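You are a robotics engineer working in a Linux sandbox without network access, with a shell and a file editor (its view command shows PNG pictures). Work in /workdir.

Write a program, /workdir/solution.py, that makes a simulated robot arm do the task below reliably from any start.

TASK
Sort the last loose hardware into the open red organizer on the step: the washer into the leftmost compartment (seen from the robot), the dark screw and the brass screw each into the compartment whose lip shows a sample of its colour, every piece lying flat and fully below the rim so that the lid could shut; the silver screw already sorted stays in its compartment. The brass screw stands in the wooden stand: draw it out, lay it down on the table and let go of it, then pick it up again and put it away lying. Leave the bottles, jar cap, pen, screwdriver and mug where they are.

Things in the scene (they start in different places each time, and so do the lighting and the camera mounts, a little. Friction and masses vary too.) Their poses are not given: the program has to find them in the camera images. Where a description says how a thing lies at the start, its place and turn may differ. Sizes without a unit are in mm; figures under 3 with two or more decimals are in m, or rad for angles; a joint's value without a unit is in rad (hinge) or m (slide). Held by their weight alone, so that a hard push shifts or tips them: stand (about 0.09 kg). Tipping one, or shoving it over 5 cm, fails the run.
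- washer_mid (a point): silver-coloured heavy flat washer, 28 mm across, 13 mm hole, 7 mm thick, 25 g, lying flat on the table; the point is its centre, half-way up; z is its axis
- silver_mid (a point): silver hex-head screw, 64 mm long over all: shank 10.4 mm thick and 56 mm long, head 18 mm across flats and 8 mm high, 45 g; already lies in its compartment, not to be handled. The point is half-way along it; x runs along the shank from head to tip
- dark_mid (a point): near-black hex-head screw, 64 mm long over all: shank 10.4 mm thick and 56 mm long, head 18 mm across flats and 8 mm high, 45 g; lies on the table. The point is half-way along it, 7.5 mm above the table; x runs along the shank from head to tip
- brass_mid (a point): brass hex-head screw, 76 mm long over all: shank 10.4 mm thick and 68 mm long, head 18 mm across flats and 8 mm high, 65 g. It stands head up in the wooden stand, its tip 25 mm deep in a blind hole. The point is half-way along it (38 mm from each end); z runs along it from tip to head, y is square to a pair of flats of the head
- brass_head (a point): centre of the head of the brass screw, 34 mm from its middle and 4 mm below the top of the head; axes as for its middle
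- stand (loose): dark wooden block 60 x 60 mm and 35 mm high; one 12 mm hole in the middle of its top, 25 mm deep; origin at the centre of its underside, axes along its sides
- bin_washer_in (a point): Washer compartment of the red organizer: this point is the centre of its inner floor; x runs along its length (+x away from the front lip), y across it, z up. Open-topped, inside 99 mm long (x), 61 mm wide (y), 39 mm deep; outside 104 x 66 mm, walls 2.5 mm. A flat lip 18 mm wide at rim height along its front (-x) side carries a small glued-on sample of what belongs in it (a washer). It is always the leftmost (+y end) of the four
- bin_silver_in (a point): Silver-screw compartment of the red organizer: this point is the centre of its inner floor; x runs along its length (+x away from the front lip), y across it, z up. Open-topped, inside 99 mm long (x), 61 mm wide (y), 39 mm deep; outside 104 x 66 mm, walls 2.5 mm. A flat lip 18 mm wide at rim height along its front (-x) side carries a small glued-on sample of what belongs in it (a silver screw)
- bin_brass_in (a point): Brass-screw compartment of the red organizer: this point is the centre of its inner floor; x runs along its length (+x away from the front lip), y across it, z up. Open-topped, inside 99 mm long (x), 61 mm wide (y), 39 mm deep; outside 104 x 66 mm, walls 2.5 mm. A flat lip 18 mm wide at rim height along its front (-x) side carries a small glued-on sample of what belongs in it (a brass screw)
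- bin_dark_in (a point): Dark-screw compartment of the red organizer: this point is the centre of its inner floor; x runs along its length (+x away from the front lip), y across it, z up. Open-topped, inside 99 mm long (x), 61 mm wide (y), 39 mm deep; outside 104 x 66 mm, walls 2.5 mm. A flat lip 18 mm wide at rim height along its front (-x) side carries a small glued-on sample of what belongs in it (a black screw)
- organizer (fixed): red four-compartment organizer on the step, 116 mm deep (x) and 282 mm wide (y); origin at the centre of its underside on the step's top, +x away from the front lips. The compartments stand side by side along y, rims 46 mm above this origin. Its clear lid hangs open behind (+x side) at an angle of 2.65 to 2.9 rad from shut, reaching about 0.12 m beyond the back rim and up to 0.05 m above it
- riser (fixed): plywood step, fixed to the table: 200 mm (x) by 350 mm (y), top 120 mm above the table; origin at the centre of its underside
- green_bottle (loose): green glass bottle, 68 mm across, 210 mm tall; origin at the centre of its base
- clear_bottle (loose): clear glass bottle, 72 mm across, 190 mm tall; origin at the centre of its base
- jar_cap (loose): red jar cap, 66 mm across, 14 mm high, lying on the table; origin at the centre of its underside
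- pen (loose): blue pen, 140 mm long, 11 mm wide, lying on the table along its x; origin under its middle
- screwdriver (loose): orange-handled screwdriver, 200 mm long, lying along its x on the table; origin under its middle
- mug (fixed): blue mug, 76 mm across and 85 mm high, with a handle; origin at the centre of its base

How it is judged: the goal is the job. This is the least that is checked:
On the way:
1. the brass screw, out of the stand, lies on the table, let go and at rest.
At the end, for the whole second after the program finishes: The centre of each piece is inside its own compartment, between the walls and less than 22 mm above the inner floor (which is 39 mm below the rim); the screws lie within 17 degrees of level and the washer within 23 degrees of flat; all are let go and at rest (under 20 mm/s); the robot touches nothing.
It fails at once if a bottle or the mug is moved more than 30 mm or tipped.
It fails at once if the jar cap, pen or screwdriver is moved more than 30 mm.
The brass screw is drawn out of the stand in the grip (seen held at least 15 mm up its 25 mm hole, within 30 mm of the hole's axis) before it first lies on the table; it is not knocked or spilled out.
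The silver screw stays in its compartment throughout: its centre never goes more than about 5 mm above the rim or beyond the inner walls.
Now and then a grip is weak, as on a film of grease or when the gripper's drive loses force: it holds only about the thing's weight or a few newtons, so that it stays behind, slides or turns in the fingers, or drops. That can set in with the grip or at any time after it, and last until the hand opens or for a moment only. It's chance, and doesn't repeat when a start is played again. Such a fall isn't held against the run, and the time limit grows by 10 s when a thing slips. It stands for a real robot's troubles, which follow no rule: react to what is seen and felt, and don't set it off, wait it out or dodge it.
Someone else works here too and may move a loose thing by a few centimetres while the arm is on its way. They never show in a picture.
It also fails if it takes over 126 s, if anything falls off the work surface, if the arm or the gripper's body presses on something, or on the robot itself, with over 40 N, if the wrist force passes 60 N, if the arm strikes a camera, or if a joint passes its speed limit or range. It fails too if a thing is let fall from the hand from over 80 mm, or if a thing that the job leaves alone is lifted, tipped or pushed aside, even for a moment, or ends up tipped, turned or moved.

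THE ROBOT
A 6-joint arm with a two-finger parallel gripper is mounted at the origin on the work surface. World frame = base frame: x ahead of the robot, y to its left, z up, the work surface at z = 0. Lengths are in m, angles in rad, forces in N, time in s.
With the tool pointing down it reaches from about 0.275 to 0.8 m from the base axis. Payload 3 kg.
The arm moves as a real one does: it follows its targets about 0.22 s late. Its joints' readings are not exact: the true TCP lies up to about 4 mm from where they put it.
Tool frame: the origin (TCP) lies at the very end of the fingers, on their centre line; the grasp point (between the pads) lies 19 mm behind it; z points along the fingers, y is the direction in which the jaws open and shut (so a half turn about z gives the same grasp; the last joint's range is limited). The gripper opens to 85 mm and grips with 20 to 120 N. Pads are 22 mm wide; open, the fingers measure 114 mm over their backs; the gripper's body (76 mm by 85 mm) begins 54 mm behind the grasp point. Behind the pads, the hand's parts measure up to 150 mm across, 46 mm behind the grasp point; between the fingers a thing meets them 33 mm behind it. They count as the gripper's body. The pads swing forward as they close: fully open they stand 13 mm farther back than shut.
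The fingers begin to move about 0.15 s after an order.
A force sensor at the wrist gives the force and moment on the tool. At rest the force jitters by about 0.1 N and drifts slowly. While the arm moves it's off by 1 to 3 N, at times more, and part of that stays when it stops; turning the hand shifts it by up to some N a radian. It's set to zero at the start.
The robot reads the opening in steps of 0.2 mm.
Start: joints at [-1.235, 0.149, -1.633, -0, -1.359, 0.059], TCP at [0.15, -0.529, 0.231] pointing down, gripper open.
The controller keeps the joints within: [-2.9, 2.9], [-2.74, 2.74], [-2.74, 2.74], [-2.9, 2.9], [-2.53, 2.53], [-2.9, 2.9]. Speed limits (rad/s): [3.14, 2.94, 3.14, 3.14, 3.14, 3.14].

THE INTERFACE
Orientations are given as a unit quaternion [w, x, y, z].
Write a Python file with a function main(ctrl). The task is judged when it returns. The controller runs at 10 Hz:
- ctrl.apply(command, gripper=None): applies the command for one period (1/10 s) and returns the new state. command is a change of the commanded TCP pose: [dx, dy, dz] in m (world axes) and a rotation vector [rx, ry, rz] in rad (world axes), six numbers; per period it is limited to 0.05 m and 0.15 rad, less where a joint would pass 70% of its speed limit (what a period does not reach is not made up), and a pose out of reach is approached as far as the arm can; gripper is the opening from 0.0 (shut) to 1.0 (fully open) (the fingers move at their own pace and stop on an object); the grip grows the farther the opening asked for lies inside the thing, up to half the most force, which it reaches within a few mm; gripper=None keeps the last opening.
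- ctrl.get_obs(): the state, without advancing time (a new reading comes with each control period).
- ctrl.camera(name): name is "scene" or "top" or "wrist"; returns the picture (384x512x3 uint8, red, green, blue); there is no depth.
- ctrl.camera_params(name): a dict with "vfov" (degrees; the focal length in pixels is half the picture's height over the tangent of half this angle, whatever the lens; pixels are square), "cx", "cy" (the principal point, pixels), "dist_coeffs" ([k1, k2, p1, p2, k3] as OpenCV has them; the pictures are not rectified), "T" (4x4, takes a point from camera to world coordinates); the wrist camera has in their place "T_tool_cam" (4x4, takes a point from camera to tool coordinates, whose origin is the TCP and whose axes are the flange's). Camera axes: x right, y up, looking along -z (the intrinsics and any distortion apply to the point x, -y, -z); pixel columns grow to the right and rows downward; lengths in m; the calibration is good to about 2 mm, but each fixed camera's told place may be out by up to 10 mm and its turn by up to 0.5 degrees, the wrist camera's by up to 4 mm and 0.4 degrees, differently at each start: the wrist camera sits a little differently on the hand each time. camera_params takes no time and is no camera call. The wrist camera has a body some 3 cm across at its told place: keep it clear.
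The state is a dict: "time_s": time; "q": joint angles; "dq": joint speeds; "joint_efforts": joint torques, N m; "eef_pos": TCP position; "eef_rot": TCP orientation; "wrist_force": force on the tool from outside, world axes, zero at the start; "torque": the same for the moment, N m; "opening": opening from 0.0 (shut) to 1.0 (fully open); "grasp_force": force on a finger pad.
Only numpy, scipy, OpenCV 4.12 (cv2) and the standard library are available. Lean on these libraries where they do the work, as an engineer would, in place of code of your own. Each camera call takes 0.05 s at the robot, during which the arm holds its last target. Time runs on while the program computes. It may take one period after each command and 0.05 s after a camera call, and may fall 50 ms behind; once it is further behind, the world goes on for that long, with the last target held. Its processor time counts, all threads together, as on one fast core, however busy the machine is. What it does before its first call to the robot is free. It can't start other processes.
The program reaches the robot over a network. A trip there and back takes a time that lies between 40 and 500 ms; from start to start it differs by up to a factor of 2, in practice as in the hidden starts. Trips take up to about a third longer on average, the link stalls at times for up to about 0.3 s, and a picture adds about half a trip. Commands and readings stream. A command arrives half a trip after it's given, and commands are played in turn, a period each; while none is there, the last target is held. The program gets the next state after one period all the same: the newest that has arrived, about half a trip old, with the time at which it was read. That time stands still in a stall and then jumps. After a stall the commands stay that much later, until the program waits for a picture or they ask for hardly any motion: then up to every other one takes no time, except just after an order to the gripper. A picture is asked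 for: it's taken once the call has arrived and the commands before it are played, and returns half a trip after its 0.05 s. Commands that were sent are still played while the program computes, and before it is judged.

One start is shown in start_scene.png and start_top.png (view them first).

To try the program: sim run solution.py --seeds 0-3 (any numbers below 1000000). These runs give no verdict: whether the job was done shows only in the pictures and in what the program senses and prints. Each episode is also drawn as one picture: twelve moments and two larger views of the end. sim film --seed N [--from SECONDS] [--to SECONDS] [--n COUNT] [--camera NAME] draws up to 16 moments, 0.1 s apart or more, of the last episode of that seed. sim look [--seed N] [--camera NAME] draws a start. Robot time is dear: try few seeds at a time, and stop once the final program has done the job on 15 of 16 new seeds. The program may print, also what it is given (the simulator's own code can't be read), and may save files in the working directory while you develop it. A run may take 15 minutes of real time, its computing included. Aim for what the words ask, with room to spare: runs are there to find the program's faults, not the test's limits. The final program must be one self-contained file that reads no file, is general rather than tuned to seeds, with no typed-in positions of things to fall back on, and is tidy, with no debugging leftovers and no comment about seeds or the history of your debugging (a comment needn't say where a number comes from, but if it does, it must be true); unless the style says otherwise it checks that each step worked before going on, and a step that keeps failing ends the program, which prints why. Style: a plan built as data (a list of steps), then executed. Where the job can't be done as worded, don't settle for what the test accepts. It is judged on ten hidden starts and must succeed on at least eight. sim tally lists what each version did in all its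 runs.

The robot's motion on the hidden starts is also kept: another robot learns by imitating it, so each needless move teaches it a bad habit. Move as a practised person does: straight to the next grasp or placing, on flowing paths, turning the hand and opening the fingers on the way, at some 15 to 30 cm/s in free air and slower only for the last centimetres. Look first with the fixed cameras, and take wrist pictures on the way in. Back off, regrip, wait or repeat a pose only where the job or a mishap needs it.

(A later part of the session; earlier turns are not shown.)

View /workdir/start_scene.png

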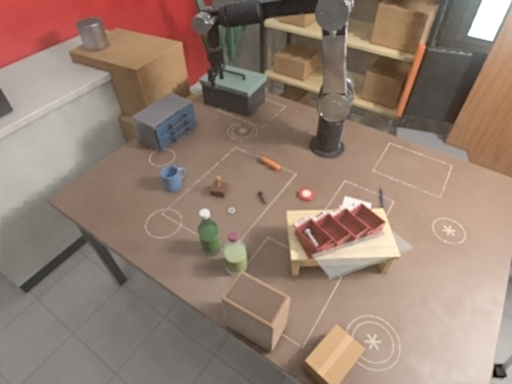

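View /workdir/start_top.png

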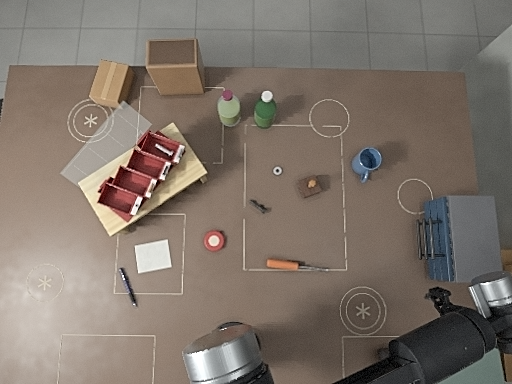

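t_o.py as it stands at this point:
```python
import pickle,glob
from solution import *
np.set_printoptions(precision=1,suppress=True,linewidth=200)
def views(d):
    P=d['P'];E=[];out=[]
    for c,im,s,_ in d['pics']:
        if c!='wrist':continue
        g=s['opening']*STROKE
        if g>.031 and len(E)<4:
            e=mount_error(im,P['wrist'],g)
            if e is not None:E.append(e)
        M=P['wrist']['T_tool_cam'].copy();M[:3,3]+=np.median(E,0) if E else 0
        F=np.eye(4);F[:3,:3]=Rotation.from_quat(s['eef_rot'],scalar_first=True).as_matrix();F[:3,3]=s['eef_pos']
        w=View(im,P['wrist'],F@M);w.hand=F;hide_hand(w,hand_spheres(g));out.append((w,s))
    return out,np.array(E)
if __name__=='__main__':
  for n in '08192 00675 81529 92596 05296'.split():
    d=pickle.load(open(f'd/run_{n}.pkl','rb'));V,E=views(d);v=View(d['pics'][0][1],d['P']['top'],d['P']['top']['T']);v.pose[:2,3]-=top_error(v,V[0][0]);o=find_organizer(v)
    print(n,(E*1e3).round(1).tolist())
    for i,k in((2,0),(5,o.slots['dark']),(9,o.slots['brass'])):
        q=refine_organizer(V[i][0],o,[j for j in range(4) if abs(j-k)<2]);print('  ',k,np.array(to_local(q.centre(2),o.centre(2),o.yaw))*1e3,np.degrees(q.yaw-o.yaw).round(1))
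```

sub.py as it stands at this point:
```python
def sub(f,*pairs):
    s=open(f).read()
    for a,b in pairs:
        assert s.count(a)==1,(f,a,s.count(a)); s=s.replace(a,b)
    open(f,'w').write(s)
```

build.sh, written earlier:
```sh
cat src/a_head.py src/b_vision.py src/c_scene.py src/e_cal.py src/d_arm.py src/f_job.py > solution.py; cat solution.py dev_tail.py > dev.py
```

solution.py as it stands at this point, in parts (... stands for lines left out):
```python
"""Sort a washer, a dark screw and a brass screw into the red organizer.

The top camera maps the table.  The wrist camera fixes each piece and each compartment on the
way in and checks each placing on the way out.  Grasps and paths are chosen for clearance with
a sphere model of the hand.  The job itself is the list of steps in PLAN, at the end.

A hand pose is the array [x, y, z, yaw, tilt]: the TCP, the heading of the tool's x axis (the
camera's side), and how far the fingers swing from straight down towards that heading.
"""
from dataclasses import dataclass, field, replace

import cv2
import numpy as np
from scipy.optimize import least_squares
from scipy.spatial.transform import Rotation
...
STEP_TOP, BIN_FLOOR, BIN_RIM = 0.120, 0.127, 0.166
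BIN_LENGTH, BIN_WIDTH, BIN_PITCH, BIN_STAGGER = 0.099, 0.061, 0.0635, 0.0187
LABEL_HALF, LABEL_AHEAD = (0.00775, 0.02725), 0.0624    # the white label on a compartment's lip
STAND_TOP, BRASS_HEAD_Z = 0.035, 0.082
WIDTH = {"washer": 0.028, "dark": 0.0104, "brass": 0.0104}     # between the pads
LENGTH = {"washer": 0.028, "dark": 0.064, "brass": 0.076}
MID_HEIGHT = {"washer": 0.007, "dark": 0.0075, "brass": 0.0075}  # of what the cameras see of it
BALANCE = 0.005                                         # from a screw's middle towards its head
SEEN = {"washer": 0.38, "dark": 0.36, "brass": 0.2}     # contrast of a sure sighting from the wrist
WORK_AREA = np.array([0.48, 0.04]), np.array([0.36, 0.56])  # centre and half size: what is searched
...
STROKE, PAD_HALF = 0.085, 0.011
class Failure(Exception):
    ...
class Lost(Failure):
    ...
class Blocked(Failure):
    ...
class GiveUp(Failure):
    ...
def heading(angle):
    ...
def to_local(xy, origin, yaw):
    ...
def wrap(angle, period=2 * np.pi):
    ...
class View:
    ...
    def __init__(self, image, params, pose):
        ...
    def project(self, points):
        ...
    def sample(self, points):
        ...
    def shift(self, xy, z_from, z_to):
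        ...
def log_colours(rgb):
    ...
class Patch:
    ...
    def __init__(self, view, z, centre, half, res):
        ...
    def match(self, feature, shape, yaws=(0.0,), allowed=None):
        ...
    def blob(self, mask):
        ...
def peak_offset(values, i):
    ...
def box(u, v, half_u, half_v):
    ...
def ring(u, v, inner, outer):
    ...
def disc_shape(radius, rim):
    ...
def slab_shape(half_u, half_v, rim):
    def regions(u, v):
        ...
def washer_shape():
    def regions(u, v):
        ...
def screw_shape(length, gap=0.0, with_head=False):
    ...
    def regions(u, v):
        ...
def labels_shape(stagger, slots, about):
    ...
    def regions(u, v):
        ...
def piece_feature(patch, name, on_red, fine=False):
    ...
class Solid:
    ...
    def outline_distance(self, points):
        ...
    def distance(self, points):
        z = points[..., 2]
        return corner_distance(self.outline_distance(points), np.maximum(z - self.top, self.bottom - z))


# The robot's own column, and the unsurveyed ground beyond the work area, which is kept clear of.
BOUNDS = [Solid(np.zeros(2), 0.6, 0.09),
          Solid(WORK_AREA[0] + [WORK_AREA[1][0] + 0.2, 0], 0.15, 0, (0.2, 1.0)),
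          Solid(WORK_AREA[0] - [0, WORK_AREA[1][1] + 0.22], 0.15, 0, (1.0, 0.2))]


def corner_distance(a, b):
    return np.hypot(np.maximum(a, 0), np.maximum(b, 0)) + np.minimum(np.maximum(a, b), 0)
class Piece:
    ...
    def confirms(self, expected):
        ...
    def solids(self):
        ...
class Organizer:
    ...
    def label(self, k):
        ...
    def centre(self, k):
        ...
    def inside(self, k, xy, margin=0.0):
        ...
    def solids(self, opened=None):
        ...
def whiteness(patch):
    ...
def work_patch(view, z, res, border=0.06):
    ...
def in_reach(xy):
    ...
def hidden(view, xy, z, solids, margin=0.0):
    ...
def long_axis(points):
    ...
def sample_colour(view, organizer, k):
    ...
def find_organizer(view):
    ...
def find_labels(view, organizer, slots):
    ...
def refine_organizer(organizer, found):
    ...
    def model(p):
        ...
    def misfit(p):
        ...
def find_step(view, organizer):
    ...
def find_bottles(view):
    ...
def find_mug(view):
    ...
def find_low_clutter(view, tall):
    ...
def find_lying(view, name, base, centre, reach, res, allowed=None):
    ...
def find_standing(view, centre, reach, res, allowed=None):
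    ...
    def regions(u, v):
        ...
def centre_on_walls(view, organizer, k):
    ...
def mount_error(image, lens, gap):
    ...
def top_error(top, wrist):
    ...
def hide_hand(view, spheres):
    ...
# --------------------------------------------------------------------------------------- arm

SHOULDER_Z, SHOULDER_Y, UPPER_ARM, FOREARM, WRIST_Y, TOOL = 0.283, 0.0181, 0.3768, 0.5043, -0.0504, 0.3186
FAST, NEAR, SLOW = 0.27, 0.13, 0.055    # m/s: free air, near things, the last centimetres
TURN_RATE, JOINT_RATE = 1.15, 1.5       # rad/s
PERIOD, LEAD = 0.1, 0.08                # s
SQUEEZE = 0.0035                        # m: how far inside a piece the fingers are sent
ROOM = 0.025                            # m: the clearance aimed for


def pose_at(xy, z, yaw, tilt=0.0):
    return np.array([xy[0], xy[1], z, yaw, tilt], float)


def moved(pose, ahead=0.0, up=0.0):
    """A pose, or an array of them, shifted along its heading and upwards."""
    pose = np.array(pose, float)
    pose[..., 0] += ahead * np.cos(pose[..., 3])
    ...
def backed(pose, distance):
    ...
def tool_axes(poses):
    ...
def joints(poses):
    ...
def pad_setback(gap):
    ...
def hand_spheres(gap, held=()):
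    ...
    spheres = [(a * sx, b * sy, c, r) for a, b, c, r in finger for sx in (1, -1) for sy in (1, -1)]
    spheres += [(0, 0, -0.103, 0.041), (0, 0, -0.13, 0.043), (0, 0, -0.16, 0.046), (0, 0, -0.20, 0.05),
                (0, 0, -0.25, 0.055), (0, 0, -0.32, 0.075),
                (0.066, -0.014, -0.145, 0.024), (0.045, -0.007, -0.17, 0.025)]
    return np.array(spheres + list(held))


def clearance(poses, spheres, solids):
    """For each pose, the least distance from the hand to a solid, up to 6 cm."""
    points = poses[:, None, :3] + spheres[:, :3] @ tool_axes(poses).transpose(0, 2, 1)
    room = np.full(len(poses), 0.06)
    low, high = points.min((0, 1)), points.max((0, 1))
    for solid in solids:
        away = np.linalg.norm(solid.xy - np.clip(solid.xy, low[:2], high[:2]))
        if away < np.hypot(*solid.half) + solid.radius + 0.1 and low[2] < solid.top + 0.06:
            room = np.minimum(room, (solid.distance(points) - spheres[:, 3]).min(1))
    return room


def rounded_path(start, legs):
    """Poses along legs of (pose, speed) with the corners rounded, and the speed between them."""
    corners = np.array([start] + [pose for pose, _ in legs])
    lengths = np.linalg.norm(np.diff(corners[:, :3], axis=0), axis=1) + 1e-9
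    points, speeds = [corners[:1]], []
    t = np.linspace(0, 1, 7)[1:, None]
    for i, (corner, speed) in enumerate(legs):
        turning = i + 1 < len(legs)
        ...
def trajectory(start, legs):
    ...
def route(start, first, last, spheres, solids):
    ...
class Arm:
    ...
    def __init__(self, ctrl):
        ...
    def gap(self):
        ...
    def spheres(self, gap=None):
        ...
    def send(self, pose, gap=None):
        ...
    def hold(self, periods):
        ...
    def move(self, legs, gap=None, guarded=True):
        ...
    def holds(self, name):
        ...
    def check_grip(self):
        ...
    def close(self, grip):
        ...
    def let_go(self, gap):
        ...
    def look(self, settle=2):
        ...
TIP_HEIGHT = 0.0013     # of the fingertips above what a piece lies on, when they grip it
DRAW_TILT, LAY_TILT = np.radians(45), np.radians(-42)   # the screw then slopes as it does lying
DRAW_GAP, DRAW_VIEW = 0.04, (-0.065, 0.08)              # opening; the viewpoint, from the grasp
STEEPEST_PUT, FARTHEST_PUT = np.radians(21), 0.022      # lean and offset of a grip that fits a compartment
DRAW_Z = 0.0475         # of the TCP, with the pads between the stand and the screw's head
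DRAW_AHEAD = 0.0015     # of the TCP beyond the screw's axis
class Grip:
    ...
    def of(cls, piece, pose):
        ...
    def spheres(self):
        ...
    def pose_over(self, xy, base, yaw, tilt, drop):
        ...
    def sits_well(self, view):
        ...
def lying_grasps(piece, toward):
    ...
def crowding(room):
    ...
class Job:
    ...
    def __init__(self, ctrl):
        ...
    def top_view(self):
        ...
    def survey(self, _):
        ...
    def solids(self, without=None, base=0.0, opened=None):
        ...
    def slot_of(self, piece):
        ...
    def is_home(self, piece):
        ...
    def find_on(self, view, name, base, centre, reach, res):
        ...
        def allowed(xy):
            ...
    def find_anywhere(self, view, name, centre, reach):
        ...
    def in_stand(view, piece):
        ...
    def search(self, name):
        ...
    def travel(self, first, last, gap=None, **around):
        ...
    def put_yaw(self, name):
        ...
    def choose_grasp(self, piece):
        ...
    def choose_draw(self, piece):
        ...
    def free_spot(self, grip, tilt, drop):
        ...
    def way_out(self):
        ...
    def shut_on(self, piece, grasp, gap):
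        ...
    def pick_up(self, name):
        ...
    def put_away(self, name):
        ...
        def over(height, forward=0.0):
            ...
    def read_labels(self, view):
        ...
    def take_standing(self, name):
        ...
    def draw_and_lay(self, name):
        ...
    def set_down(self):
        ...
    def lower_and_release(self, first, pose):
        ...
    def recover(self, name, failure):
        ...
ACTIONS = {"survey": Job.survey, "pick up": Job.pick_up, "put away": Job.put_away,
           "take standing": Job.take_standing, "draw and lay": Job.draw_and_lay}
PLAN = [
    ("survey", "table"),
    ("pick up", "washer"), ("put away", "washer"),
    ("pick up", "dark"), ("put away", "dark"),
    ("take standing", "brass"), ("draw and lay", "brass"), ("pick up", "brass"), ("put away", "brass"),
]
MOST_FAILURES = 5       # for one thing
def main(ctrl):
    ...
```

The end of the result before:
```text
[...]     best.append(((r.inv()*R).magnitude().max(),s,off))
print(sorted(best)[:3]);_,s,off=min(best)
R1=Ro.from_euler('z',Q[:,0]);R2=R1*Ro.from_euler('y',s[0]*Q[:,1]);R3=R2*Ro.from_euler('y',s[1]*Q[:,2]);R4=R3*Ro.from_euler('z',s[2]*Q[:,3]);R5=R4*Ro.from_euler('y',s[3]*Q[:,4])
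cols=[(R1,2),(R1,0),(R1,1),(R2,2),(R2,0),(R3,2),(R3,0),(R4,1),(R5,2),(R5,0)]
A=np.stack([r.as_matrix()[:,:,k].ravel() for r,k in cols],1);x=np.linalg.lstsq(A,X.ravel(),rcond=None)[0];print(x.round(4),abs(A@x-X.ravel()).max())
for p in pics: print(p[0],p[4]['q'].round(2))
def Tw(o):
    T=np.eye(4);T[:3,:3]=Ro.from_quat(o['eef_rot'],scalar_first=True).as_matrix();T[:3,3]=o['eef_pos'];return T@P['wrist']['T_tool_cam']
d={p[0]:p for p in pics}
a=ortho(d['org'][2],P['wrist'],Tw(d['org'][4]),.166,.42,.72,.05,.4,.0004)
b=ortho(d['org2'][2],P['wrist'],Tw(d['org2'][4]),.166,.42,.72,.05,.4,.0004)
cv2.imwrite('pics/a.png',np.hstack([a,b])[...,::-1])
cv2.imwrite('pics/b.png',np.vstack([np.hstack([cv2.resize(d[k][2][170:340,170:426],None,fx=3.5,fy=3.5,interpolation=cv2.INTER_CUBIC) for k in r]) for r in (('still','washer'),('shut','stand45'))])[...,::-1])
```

```bash
cd /workdir && sim film --seed 103 --from 25 --to 34.3 --n 4 --camera top; sim film --seed 103 --from 25 --to 34.3 --n 4 --camera scene; sim film --seed 7 --from 24 --to 32.7 --n 4 --camera top; sim film --seed 7 --from 24 --to 32.7 --n 4 --camera scene; ls -t pics | head -4
```

```text
picture: /workdir/pics/part_8_103.png
picture: /workdir/pics/part_9_103.png
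picture: /workdir/pics/part_10_7.png
picture: /workdir/pics/part_11_7.png
part_11_7.png
part_10_7.png
part_9_103.png
part_8_103.png
```

```bash
cd /workdir && cat > t_arm.py <<'E'
import pickle
from solution import *
def links(q):
    R=lambda s,a:Rotation.from_euler(s,a).as_matrix()
    R1=R('Z',q[0]);R2=R1@R('Y',q[1]);R3=R2@R('Y',-q[2]);R4=R3@R('Z',q[3]);R5=R4@R('Y',-q[4])
    el=np.r_[0,0,SHOULDER_Z]+SHOULDER_Y*R1[:,1]+UPPER_ARM*R2[:,2];w=el+FOREARM*R3[:,2]
    return w,R3[:,2],R4[:,1],R5[:,2]
rows=[]
for rid,fs,t0,t1,sd in(('07188',[('top','part_8_103')],25,34.3,None),('81529',[('top','part_10_7'),('scene','part_11_7')],24,32.7,7)):
  d=pickle.load(open(f'd/run_{rid}.pkl','rb'));T=np.array([l[2]['time_s'] for l in d['log']]);Q=np.array([l[2]['q'] for l in d['log']]);X=np.array([l[2]['eef_pos'] for l in d['log']])
  for cam,f in fs:
    P=d['P']['top'] if cam=='top' else pickle.load(open(f'd/seed{sd}.pkl','rb'))['scene_p']
    im=cv2.imread(f'pics/{f}.png');row=[]
    for i,t in enumerate(np.linspace(t0,t1,4)):
        a=cv2.resize(im[i//2*450:i//2*450+450,i%2*600:i%2*600+600],(512*3,384*3),interpolation=cv2.INTER_CUBIC);a=(255*(a/255.)**.7).astype(np.uint8)
        q=np.array([np.interp(t,T,c) for c in Q.T]);w,f3,s,z=links(q);v=View(np.zeros((384,512,3)),P,P['T'])
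        tcp=w+WRIST_Y*s+TOOL*z; print((tcp-[np.interp(t,T,c) for c in X.T]).round(4))
        for p,r in [(w+k*s,.045) for k in(-.05,0,.05,.09)]+[(w-k*f3,.05) for k in(.07,.14)]+[(tcp-k*z,r) for k,r in((.2,.05),(.25,.05))]:
            dep=(v.pose[:3,3]-p)@v.pose[:3,2];cv2.circle(a,(v.project(p)*3+1).astype(int),int(3*v.focal*r/dep),(0,255,255))
        c=(v.project(w)*3).astype(int);a=np.pad(a,((240,240),(240,240),(0,0)));row.append(a[c[1]:c[1]+480,c[0]:c[0]+480])
    rows.append(np.hstack(row))
cv2.imwrite('pics/a.png',np.vstack(rows))
E
python3 t_arm.py
```

View /workdir/pics/a.png

```text
[ 0.0001  0.     -0.    ]
[0.0001 0.0001 0.    ]
[ 0.      0.0001 -0.    ]
[-0.      0.     -0.0001]
[-0.  0. -0.]
[ 0.0001  0.     -0.    ]
[ 0.0001  0.     -0.    ]
[-0.      0.0001 -0.    ]
[-0.  0. -0.]
[ 0.0001  0.     -0.    ]
[ 0.0001  0.     -0.    ]
[-0.      0.0001 -0.    ]
```

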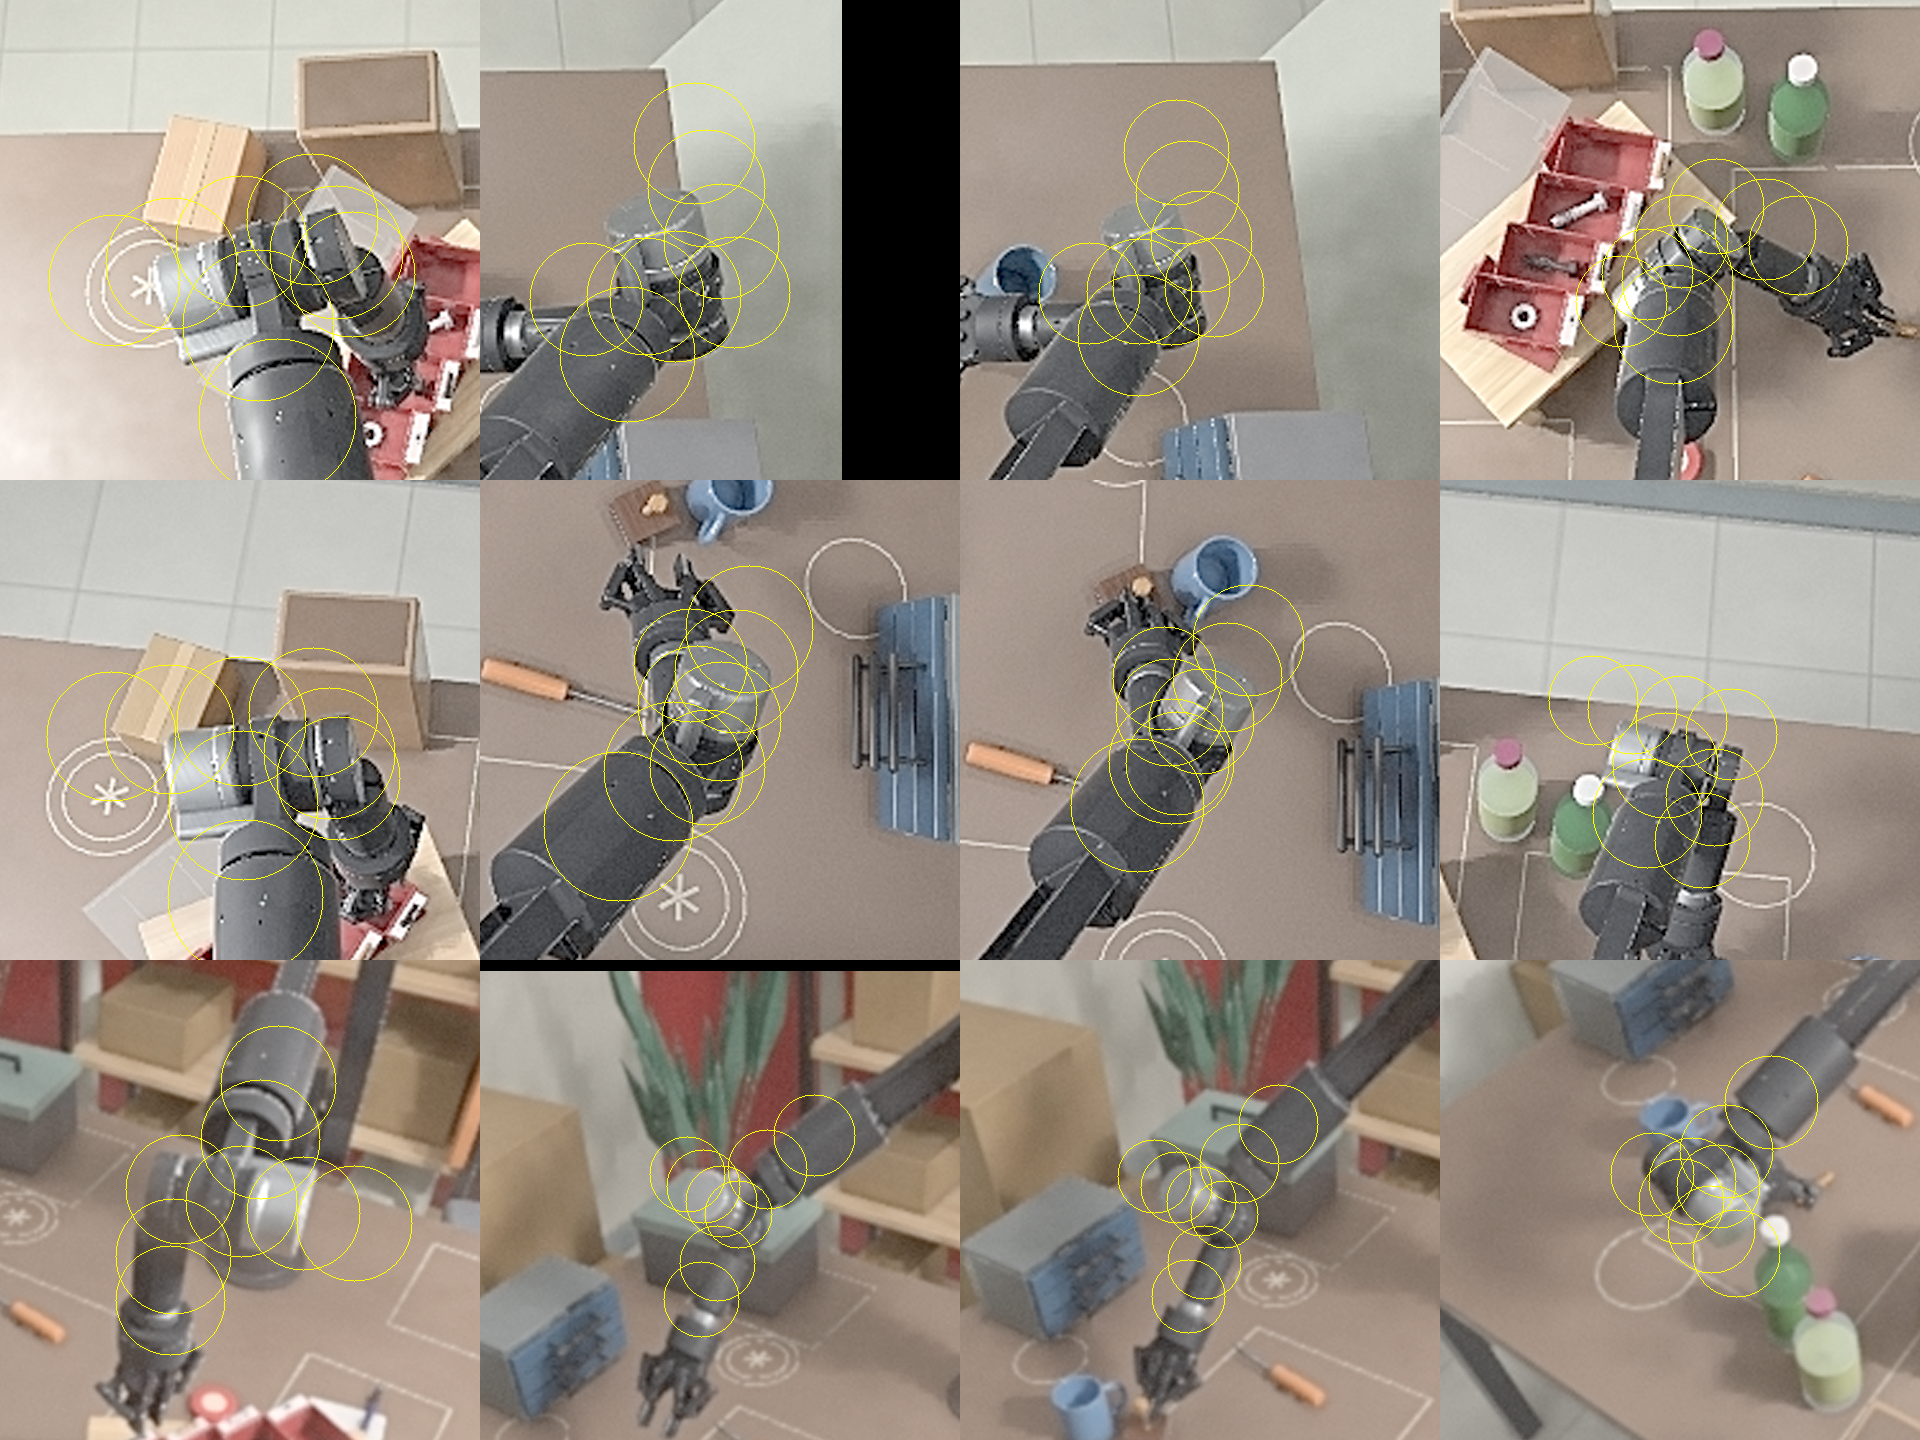

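```bash
cd /workdir && cat > t_box.py <<'E'
import pickle
from solution import *
ims=[]
for n in (0,7,11):
    d=pickle.load(open(f'd/seed{n}.pkl','rb'));row=[]
    for c in('top','scene'):
        v=View(d[c],d[c+'_p'],d[c+'_p']['T']);a=cv2.resize(d[c],None,fx=2,fy=2,interpolation=cv2.INTER_CUBIC)
        row.append(a)
    ims.append(np.hstack(row))
cv2.imwrite('pics/a.png',np.vstack(ims[:2])[...,::-1])
E
python3 t_box.py
```

View /workdir/pics/a.png

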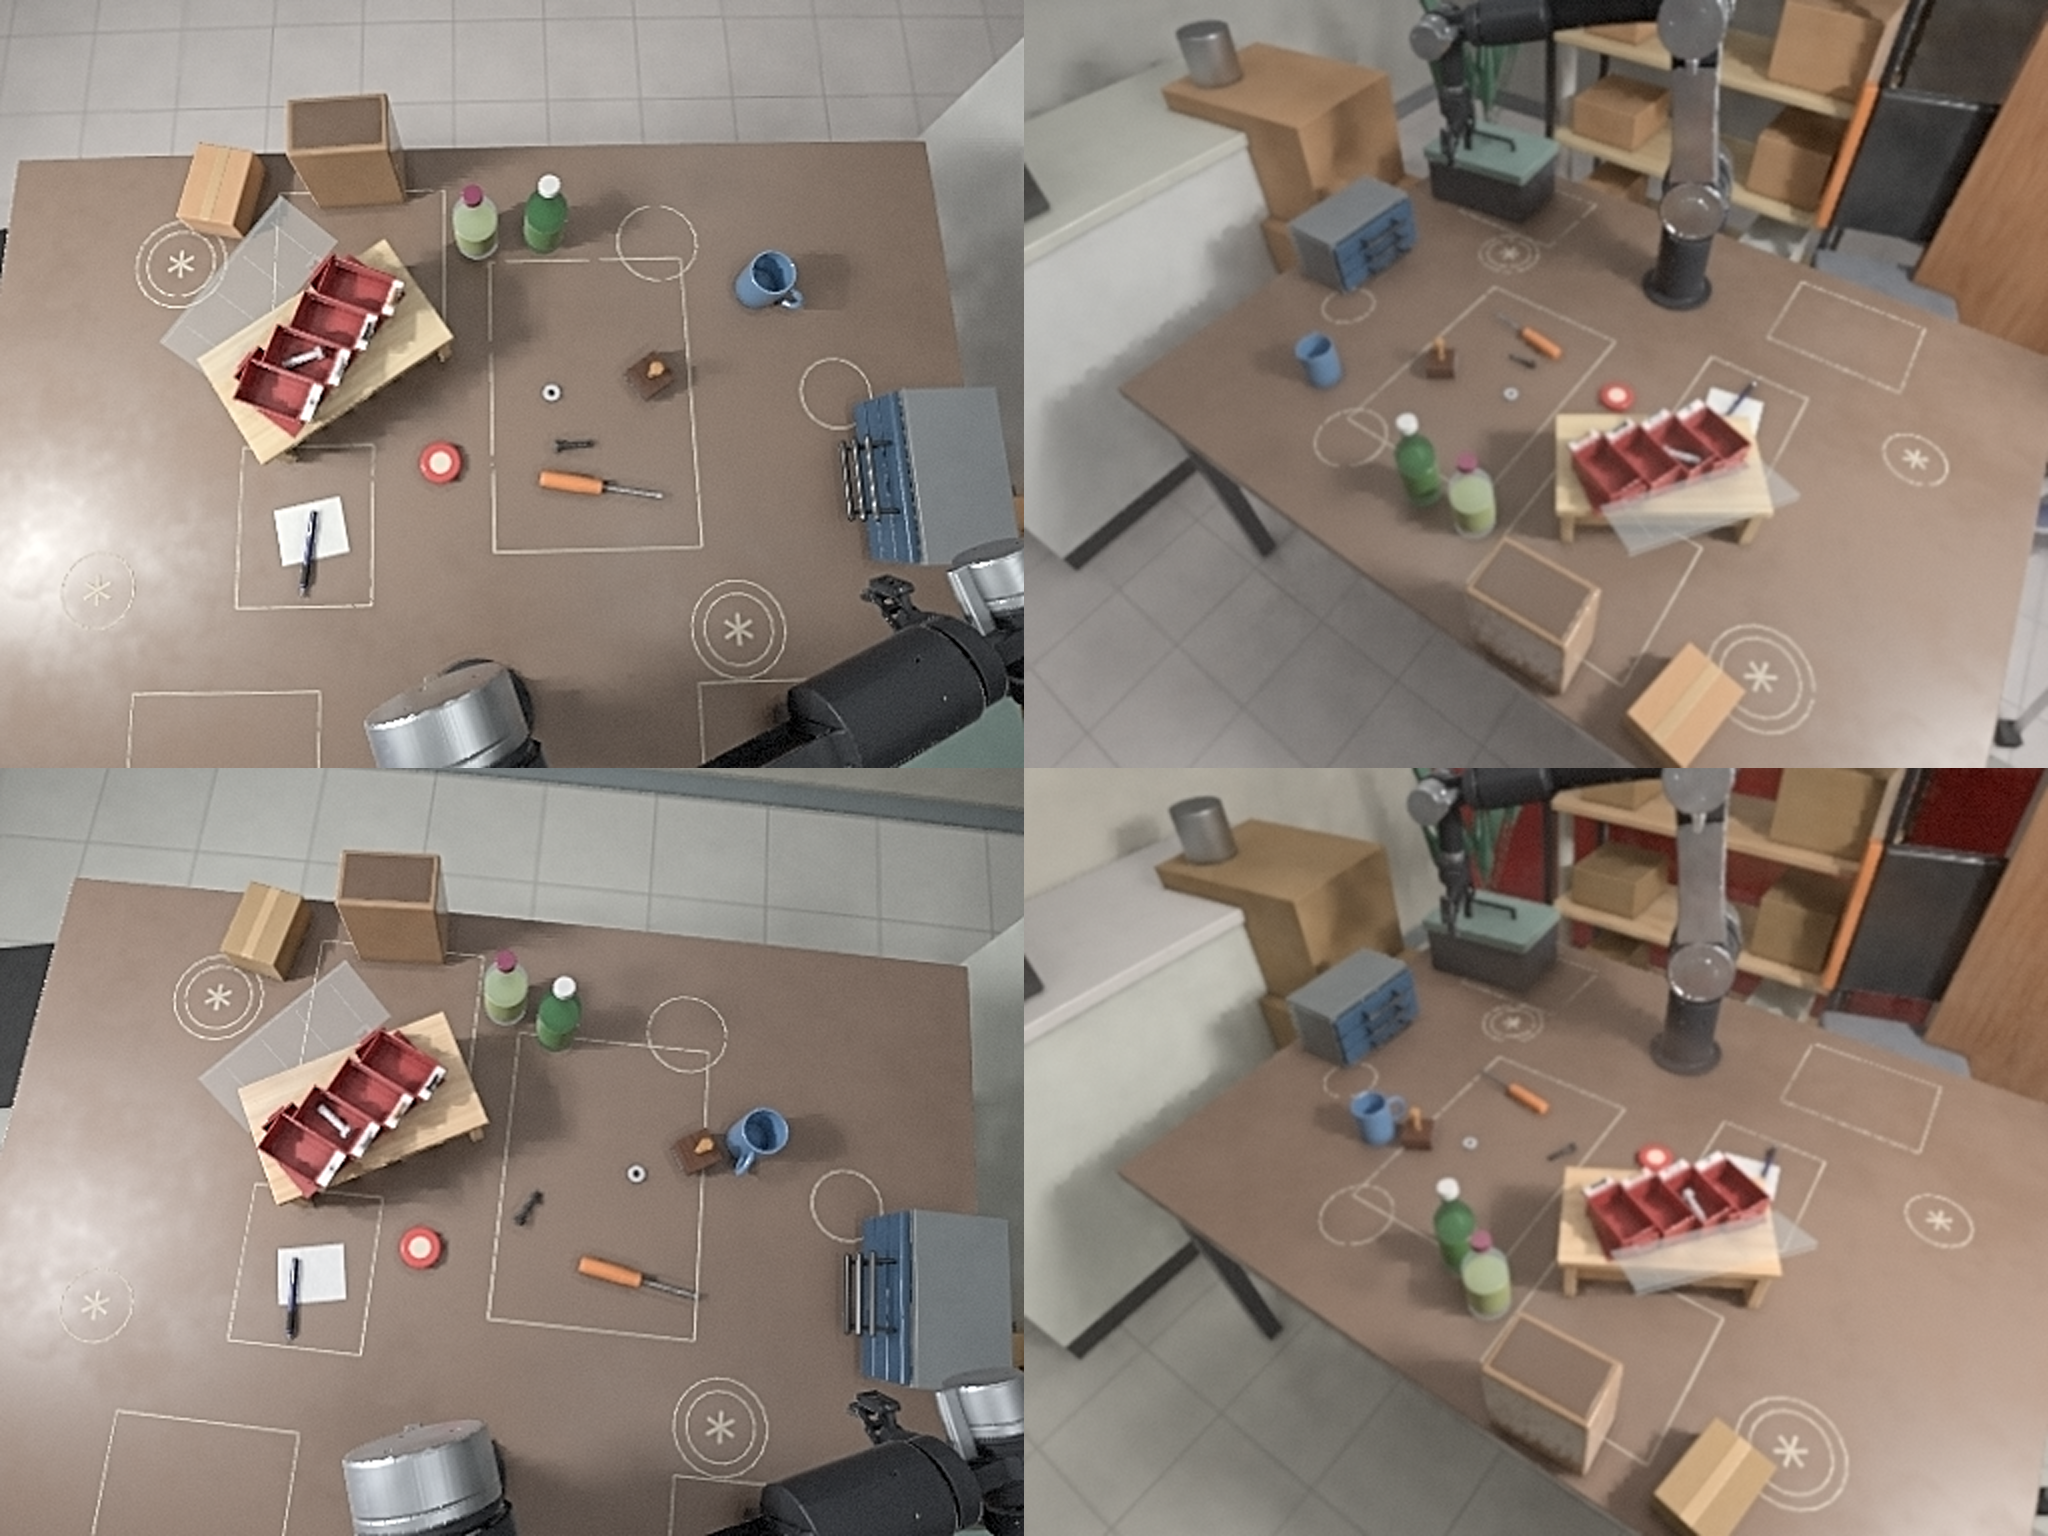

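```bash
cd /workdir && cat > t_box.py <<'E'
import pickle
from solution import *
d=pickle.load(open('d/seed0.pkl','rb'));V=[View(d[c],d[c+'_p'],d[c+'_p']['T']) for c in('top','scene')]
for nm,a,b in(('toolbox',(902,390),(1336,243)),('crate',(390,147),(1508,540))):
    r=least_squares(lambda p:np.r_[V[0].project(p)-np.array(a)/2,V[1].project(p)-(np.array(b)-[1024,0])/2],[.5,0,.1]);print(nm,r.x.round(3),r.fun.round(1))
E
python3 t_box.py
cat > t_s.py <<'E'
import pickle,glob
from t_o import *
# standing check on logged wrist views
for f in sorted(glob.glob('d/run_*.pkl')):
    d=pickle.load(open(f,'rb'));V,E=views(d);v=View(d['pics'][0][1],d['P']['top'],d['P']['top']['T']);v.pose[:2,3]-=top_error(v,V[0][0])
    b=find_standing(v,np.array([.58,-.25]),.15,.003)
    for w,s in V:
        if w.hand[2,2]<-.8 or np.linalg.norm(s['eef_pos'][:2]-b.xy)>.12: continue
        p=find_standing(w,b.xy,.06,.001)
        shank = np.array([[[*p.xy, z] for z in np.linspace(STAND_TOP + 0.005, BRASS_HEAD_Z, 12)]])
        print(f,round(s['time_s']),round(p.score,2),(p.xy-b.xy)*1e3,(log_colours(w.sample(shank)[0])[2][0]*100).astype(int))
im=cv2.imread('pics/part_7_109.png')[:,:600,::-1]
y=log_colours(im.astype(np.float32))[2]
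print((y[190:256:4,312:342:2]*100).astype(int))
E
python3 t_s.py
```

```text
toolbox [ 0.473 -0.637  0.17 ] [-1.5  1.2 -2.8 -1.1]
crate [0.866 0.122 0.204] [-3.1  1.9 -3.3 -0.5]
d/run_05296.pkl 27 0.28 [3.1 3. ] [17 23 24 27 29 32 20 27 32 16 17 17]
d/run_07188.pkl 29 0.29 [10.7 -0.7] [17 17 19 19 21 16 22 24 16 19 20 19]
d/run_08192.pkl 30 0.32 [-0.  -1.7] [23 22 32 25 27 20 20 36 18 21 22 22]
d/run_13239.pkl 46 0.31 [-1.7 -1.1] [25 23 26 29 28 21 23 35 17 21 21 20]
d/run_23167.pkl 41 0.35 [-0.9 -7.9] [42 20 32 21 26 26 23 28 29 23 21 23]
d/run_81529.pkl 27 0.33 [ 2.3 -3.2] [25 30 25 26 28 27 24 25 23 22 24 23]
d/run_87615.pkl 54 0.3 [2.9 6.1] [19 15 23 18 19 20 19 28 16 20 21 21]
d/run_92596.pkl 29 0.33 [ 8.2 -3.5] [27 26 18 26 29 25 25 28 21 21 22 22]
d/run_97769.pkl 46 0.25 [4.8 7. ] [21 21 22 28 27 25 23 25 21 14 14 13]
[[ 5  5  5  6  8 13 14 15 19 16 14 16 15 11  9]
 [ 6  7 12 14 17 22 22 23 24 24 23 23 23 21 19]
 [ 8  8 15 21 23 23 24 23 23 23 23 24 23 22 26]
 [ 8 10  2 20 21 22 23 23 23 23 23 23 23 22 25]
 [21 16 15 22 20 24 23 23 23 23 23 23 21 22 23]
 [11 23 16 16 20 22 23 23 23 23 22 21 36 20 17]
 [12 10 13 60 39 50 32 18 17 18 19 23 17 67 36]
 [ 5  9 16 19 31 30 25 26 27 29 33 31 29 31 17]
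 [ 6  5  7 15 12 22 10 25 38 61 20 30 21 14  9]
 [ 5  5  7 15 19 19 35 26 24 28 28 20  9  5  5]
 [ 5  6  9 10 13 22 12 41 32 15 19 17  5  4  5]
 [ 5  6  9 16 21 67 24 17 24 17 36 42  6  4  5]
 [ 5  9 42 10 14 25 20 33 27 18 11  7  5  4  5]
 [ 6  7 16 15 36  0 36 29 30 16 28  4  5  5  4]
 [ 5  6  8 11 10 75 33 26 77 12 10  4  4  4  4]
 [ 5  6  5  6  7 10  8  7  9  6  6  6  5  4  4]
 [ 6  6  6  6  5  6  6  7  5  7  5  6  4  5  3]]
```

```bash
cd /workdir && python3 - <<'E'
from sub import sub
sub('src/c_scene.py',
("[WORK_AREA[1][0] + 0.2, 0], 0.15,","[WORK_AREA[1][0] + 0.2, 0], 0.21,"),
("[0, WORK_AREA[1][1] + 0.22], 0.15,","[0, WORK_AREA[1][1] + 0.22], 0.18,"))
sub('src/d_arm.py',
('''def clearance(poses, spheres, solids):
    """For each pose, the least distance from the hand to a solid, up to 6 cm."""
    points = poses[:, None, :3] + spheres[:, :3] @ tool_axes(poses).transpose(0, 2, 1)
    room = np.full(len(poses), 0.06)
    low, high = points.min((0, 1)), points.max((0, 1))
    for solid in solids:
        away = np.linalg.norm(solid.xy - np.clip(solid.xy, low[:2], high[:2]))
        if away < np.hypot(*solid.half) + solid.radius + 0.1 and low[2] < solid.top + 0.06:
            room = np.minimum(room, (solid.distance(points) - spheres[:, 3]).min(1))
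    return room
''','''def clearance(poses, spheres, solids):
    """For each pose, the least distance from the hand, wrist or forearm to a solid, up to 6 cm."""
    axes, q = tool_axes(poses), joints(poses)[0]
    link = Rotation.from_euler("ZYZ", np.c_[q[:, 0], q[:, 1] - q[:, 2], q[:, 3]]).as_matrix()
    wrist = poses[:, :3] - TOOL * axes[:, :, 2] - WRIST_Y * link[:, :, 1]
    room = np.full(len(poses), 0.06)
    for origin, frame, parts in ((poses[:, :3], axes, spheres), (wrist, link, FOREARM_SPHERES)):
        points, radii = origin[:, None] + parts[:, :3] @ frame.transpose(0, 2, 1), parts[:, 3]
        low, high = (points - radii[:, None]).min((0, 1)), (points + radii[:, None]).max((0, 1))
        for solid in solids:
            away = np.linalg.norm(solid.xy - np.clip(solid.xy, low[:2], high[:2]))
            if max(away - np.hypot(*solid.half) - solid.radius, low[2] - solid.top) < 0.06:
                room = np.minimum(room, (solid.distance(points) - radii).min(1))
    return room
'''),
('''ROOM = 0.025                            # m: the clearance aimed for
''','''ROOM = 0.025                            # m: the clearance aimed for
# x, y, z, radius about the wrist's centre: y runs out through the fifth joint's motor, z along the forearm
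FOREARM_SPHERES = np.array([(0, 0.04, -0.01, 0.068), (0, 0, 0, 0.06), (0, 0, -0.07, 0.06),
                            (0, 0, -0.13, 0.06), (0, 0, -0.19, 0.06), (0, 0, -0.27, 0.05)])
'''))
sub('src/a_head.py',("a sphere model of the hand.  The job itself is the list of steps in PLAN, at the end.","a sphere model of the hand and forearm.  The job itself is the list of steps in PLAN, at the end."))
E
cp solution.py old.py; sh build.sh; python3 t_plan.py d/seed{0..15}.pkl g/*.pkl > o.txt 2>&1; grep -iE "FAIL|Error" o.txt; grep -E "standing|lay" o.txt | cut -c1-130 | head -90
```

```text
   FAIL pick up washer no clear path was found
   FAIL pick up washer no clear path was found
   FAIL pick up washer no clear path was found
    29.5 take standing brass [ 0.538 -0.295  0.048] [60. 45.] [(46, 0), (31, 0)] cpu 0.11
    32.8 draw and lay brass [ 0.448 -0.205  0.009] [ 60. -42.] [(-24, 0)] cpu 0.06
    32.1 take standing brass [ 0.46  -0.242  0.048] [78. 45.] [(29, 1), (46, 0)] cpu 0.39
    35.4 draw and lay brass [ 0.46  -0.123  0.009] [ 78. -42.] [(-24, 0)] cpu 0.08
    29.5 take standing brass [ 0.586 -0.248  0.048] [67. 45.] [(45, 0), (48, 0)] cpu 0.12
    32.8 draw and lay brass [ 0.466 -0.188  0.009] [ 67. -42.] [(-24, 0)] cpu 0.05
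    29.9 take standing brass [ 0.524 -0.29   0.048] [56. 45.] [(45, 0), (38, 0)] cpu 0.12
    33.2 draw and lay brass [ 0.404 -0.23   0.009] [ 56. -42.] [(-24, 0)] cpu 0.06
    30.5 take standing brass [ 0.564 -0.3    0.048] [49. 45.] [(45, 0), (42, 0)] cpu 0.13
    33.8 draw and lay brass [ 0.444 -0.24   0.009] [ 49. -42.] [(-24, 0)] cpu 0.08
    29.6 take standing brass [ 0.524 -0.42   0.048] [ 4. 45.] [(45, 0), (45, 0)] cpu 0.16
    33.0 draw and lay brass [ 0.494 -0.3    0.009] [  4. -42.] [(-24, 0)] cpu 0.09
    28.6 take standing brass [ 0.559 -0.351  0.048] [-5. 45.] [(46, 0), (20, 0)] cpu 0.16
    32.2 draw and lay brass [ 0.469 -0.261  0.009] [ 45. -42.] [(-24, 0)] cpu 0.09
    29.3 take standing brass [ 0.569 -0.335  0.048] [33. 45.] [(46, 0), (37, 0)] cpu 0.11
    32.6 draw and lay brass [ 0.478 -0.245  0.009] [ 33. -42.] [(-24, 0)] cpu 0.06
    28.7 take standing brass [ 0.55  -0.219  0.048] [68. 45.] [(46, 0), (60, 0)] cpu 0.13
    32.0 draw and lay brass [ 0.46  -0.129  0.009] [ 68. -42.] [(-24, 0)] cpu 0.07
    28.6 take standing brass [ 0.519 -0.261  0.048] [63. 45.] [(45, 0), (46, 0)] cpu 0.15
    32.0 draw and lay brass [ 0.459 -0.172  0.009] [ 88. -42.] [(-24, 0)] cpu 0.09
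    30.4 take standing brass [ 0.568 -0.37   0.048] [24. 45.] [(25, 1), (39, 0)] cpu 0.29
    33.9 draw and lay brass [ 0.508 -0.22   0.009] [ -1. -42.] [(-24, 0)] cpu 0.11
    29.4 take standing brass [ 0.589 -0.349  0.048] [33. 45.] [(48, 0), (40, 0)] cpu 0.11
    32.7 draw and lay brass [ 0.438 -0.319  0.009] [ 33. -42.] [(-24, 0)] cpu 0.06
    28.9 take standing brass [ 0.538 -0.158  0.048] [58. 45.] [(46, 0), (60, 0)] cpu 0.12
    32.2 draw and lay brass [ 0.448 -0.069  0.009] [ 58. -42.] [(-24, 0)] cpu 0.06
    29.5 take standing brass [ 0.543 -0.286  0.048] [59. 45.] [(46, 0), (37, 0)] cpu 0.12
    32.9 draw and lay brass [ 0.483 -0.197  0.009] [ 84. -42.] [(-24, 0)] cpu 0.08
    30.1 take standing brass [ 0.543 -0.285  0.048] [56. 45.] [(44, 0), (40, 0)] cpu 0.15
    33.4 draw and lay brass [ 0.452 -0.196  0.009] [ 56. -42.] [(-24, 0)] cpu 0.08
    28.0 take standing brass [ 0.602 -0.293  0.048] [ 4. 45.] [(46, 0), (37, 0)] cpu 0.14
    31.6 draw and lay brass [ 0.481 -0.234  0.009] [ 54. -42.] [(-24, 0)] cpu 0.10
    28.7 take standing brass [ 0.544 -0.381  0.048] [28. 45.] [(36, 0), (33, 0)] cpu 0.13
    32.0 draw and lay brass [ 0.424 -0.291  0.009] [ 28. -42.] [(-24, 0)] cpu 0.09
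    29.9 take standing brass [ 0.515 -0.256  0.048] [82. 45.] [(44, 0), (36, 0)] cpu 0.13
    33.2 draw and lay brass [ 0.454 -0.167  0.009] [ 82. -42.] [(-24, 0)] cpu 0.07
    28.1 take standing brass [ 0.544 -0.395  0.048] [22. 45.] [(32, 0), (32, 0)] cpu 0.13
    31.4 draw and lay brass [ 0.453 -0.275  0.009] [ 22. -42.] [(-24, 0)] cpu 0.08
    29.6 take standing brass [ 0.586 -0.248  0.048] [76. 45.] [(46, 0), (44, 0)] cpu 0.12
    32.9 draw and lay brass [ 0.526 -0.158  0.009] [ 76. -42.] [(-24, 0)] cpu 0.06
    30.3 take standing brass [ 0.516 -0.346  0.048] [31. 45.] [(45, 0), (47, 0)] cpu 0.10
    33.6 draw and lay brass [ 0.426 -0.257  0.009] [ 31. -42.] [(-24, 0)] cpu 0.05
    29.0 take standing brass [ 0.57  -0.347  0.048] [33. 45.] [(44, 0), (42, 0)] cpu 0.12
    32.3 draw and lay brass [ 0.48  -0.257  0.009] [ 33. -42.] [(-24, 0)] cpu 0.07
    28.9 take standing brass [ 0.601 -0.365  0.048] [30. 45.] [(44, 0), (38, 0)] cpu 0.10
    32.2 draw and lay brass [ 0.481 -0.275  0.009] [ 30. -42.] [(-24, 0)] cpu 0.07
    28.9 take standing brass [ 0.489 -0.406  0.048] [17. 45.] [(31, 0), (31, 0)] cpu 0.18
    32.2 draw and lay brass [ 0.458 -0.286  0.009] [ 17. -42.] [(-24, 0)] cpu 0.10
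    29.7 take standing brass [ 0.49  -0.286  0.048] [58. 45.] [(44, 0), (37, 0)] cpu 0.14
    33.1 draw and lay brass [ 0.46  -0.167  0.009] [ 83. -42.] [(-24, 0)] cpu 0.08
    30.9 take standing brass [ 0.571 -0.215  0.048] [68. 45.] [(44, 0), (60, 0)] cpu 0.18
    34.2 draw and lay brass [ 0.481 -0.126  0.009] [ 68. -42.] [(-24, 0)] cpu 0.10
    27.3 take standing brass [ 0.568 -0.401  0.048] [16. 45.] [(38, 0), (38, 0)] cpu 0.17
    30.6 draw and lay brass [ 0.448 -0.312  0.009] [ 16. -42.] [(-24, 0)] cpu 0.10
    29.8 take standing brass [ 0.52  -0.326  0.048] [42. 45.] [(45, 0), (37, 0)] cpu 0.18
    33.1 draw and lay brass [ 0.429 -0.236  0.009] [ 42. -42.] [(-24, 0)] cpu 0.09
    31.8 take standing brass [ 0.478 -0.211  0.048] [70. 45.] [(36, 0), (60, 0)] cpu 0.17
    35.1 draw and lay brass [ 0.447 -0.092  0.009] [ 70. -42.] [(-24, 0)] cpu 0.10
    29.4 take standing brass [ 0.504 -0.292  0.048] [61. 45.] [(46, 0), (31, 0)] cpu 0.14
    32.8 draw and lay brass [ 0.444 -0.202  0.009] [ 86. -42.] [(-24, 0)] cpu 0.11
    29.2 take standing brass [ 0.538 -0.431  0.048] [ 3. 45.] [(37, 0), (35, 0)] cpu 0.13
    32.6 draw and lay brass [ 0.507 -0.311  0.009] [  3. -42.] [(-24, 0)] cpu 0.05
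    28.1 take standing brass [ 0.57  -0.28   0.048] [62. 45.] [(45, 0), (36, 0)] cpu 0.16
    31.4 draw and lay brass [ 0.45  -0.22   0.009] [ 62. -42.] [(-24, 0)] cpu 0.09
    30.0 take standing brass [ 0.517 -0.264  0.048] [69. 45.] [(46, 0), (39, 0)] cpu 0.14
    33.3 draw and lay brass [ 0.426 -0.174  0.009] [ 69. -42.] [(-24, 0)] cpu 0.08
    28.2 take standing brass [ 0.585 -0.304  0.048] [49. 45.] [(48, 0), (39, 0)] cpu 0.18
    31.5 draw and lay brass [ 0.465 -0.244  0.009] [ 49. -42.] [(-24, 0)] cpu 0.09
    29.6 take standing brass [ 0.549 -0.196  0.048] [65. 45.] [(44, 0), (60, 0)] cpu 0.18
    32.9 draw and lay brass [ 0.459 -0.107  0.009] [ 65. -42.] [(-24, 0)] cpu 0.09
    27.9 take standing brass [ 0.514 -0.281  0.048] [47. 45.] [(46, 0), (31, 0)] cpu 0.13
    31.3 draw and lay brass [ 0.424 -0.191  0.009] [ 72. -42.] [(-24, 0)] cpu 0.08
    29.1 take standing brass [ 0.556 -0.256  0.048] [77. 45.] [(46, 0), (38, 0)] cpu 0.13
    32.4 draw and lay brass [ 0.496 -0.167  0.009] [ 77. -42.] [(-24, 0)] cpu 0.07
```

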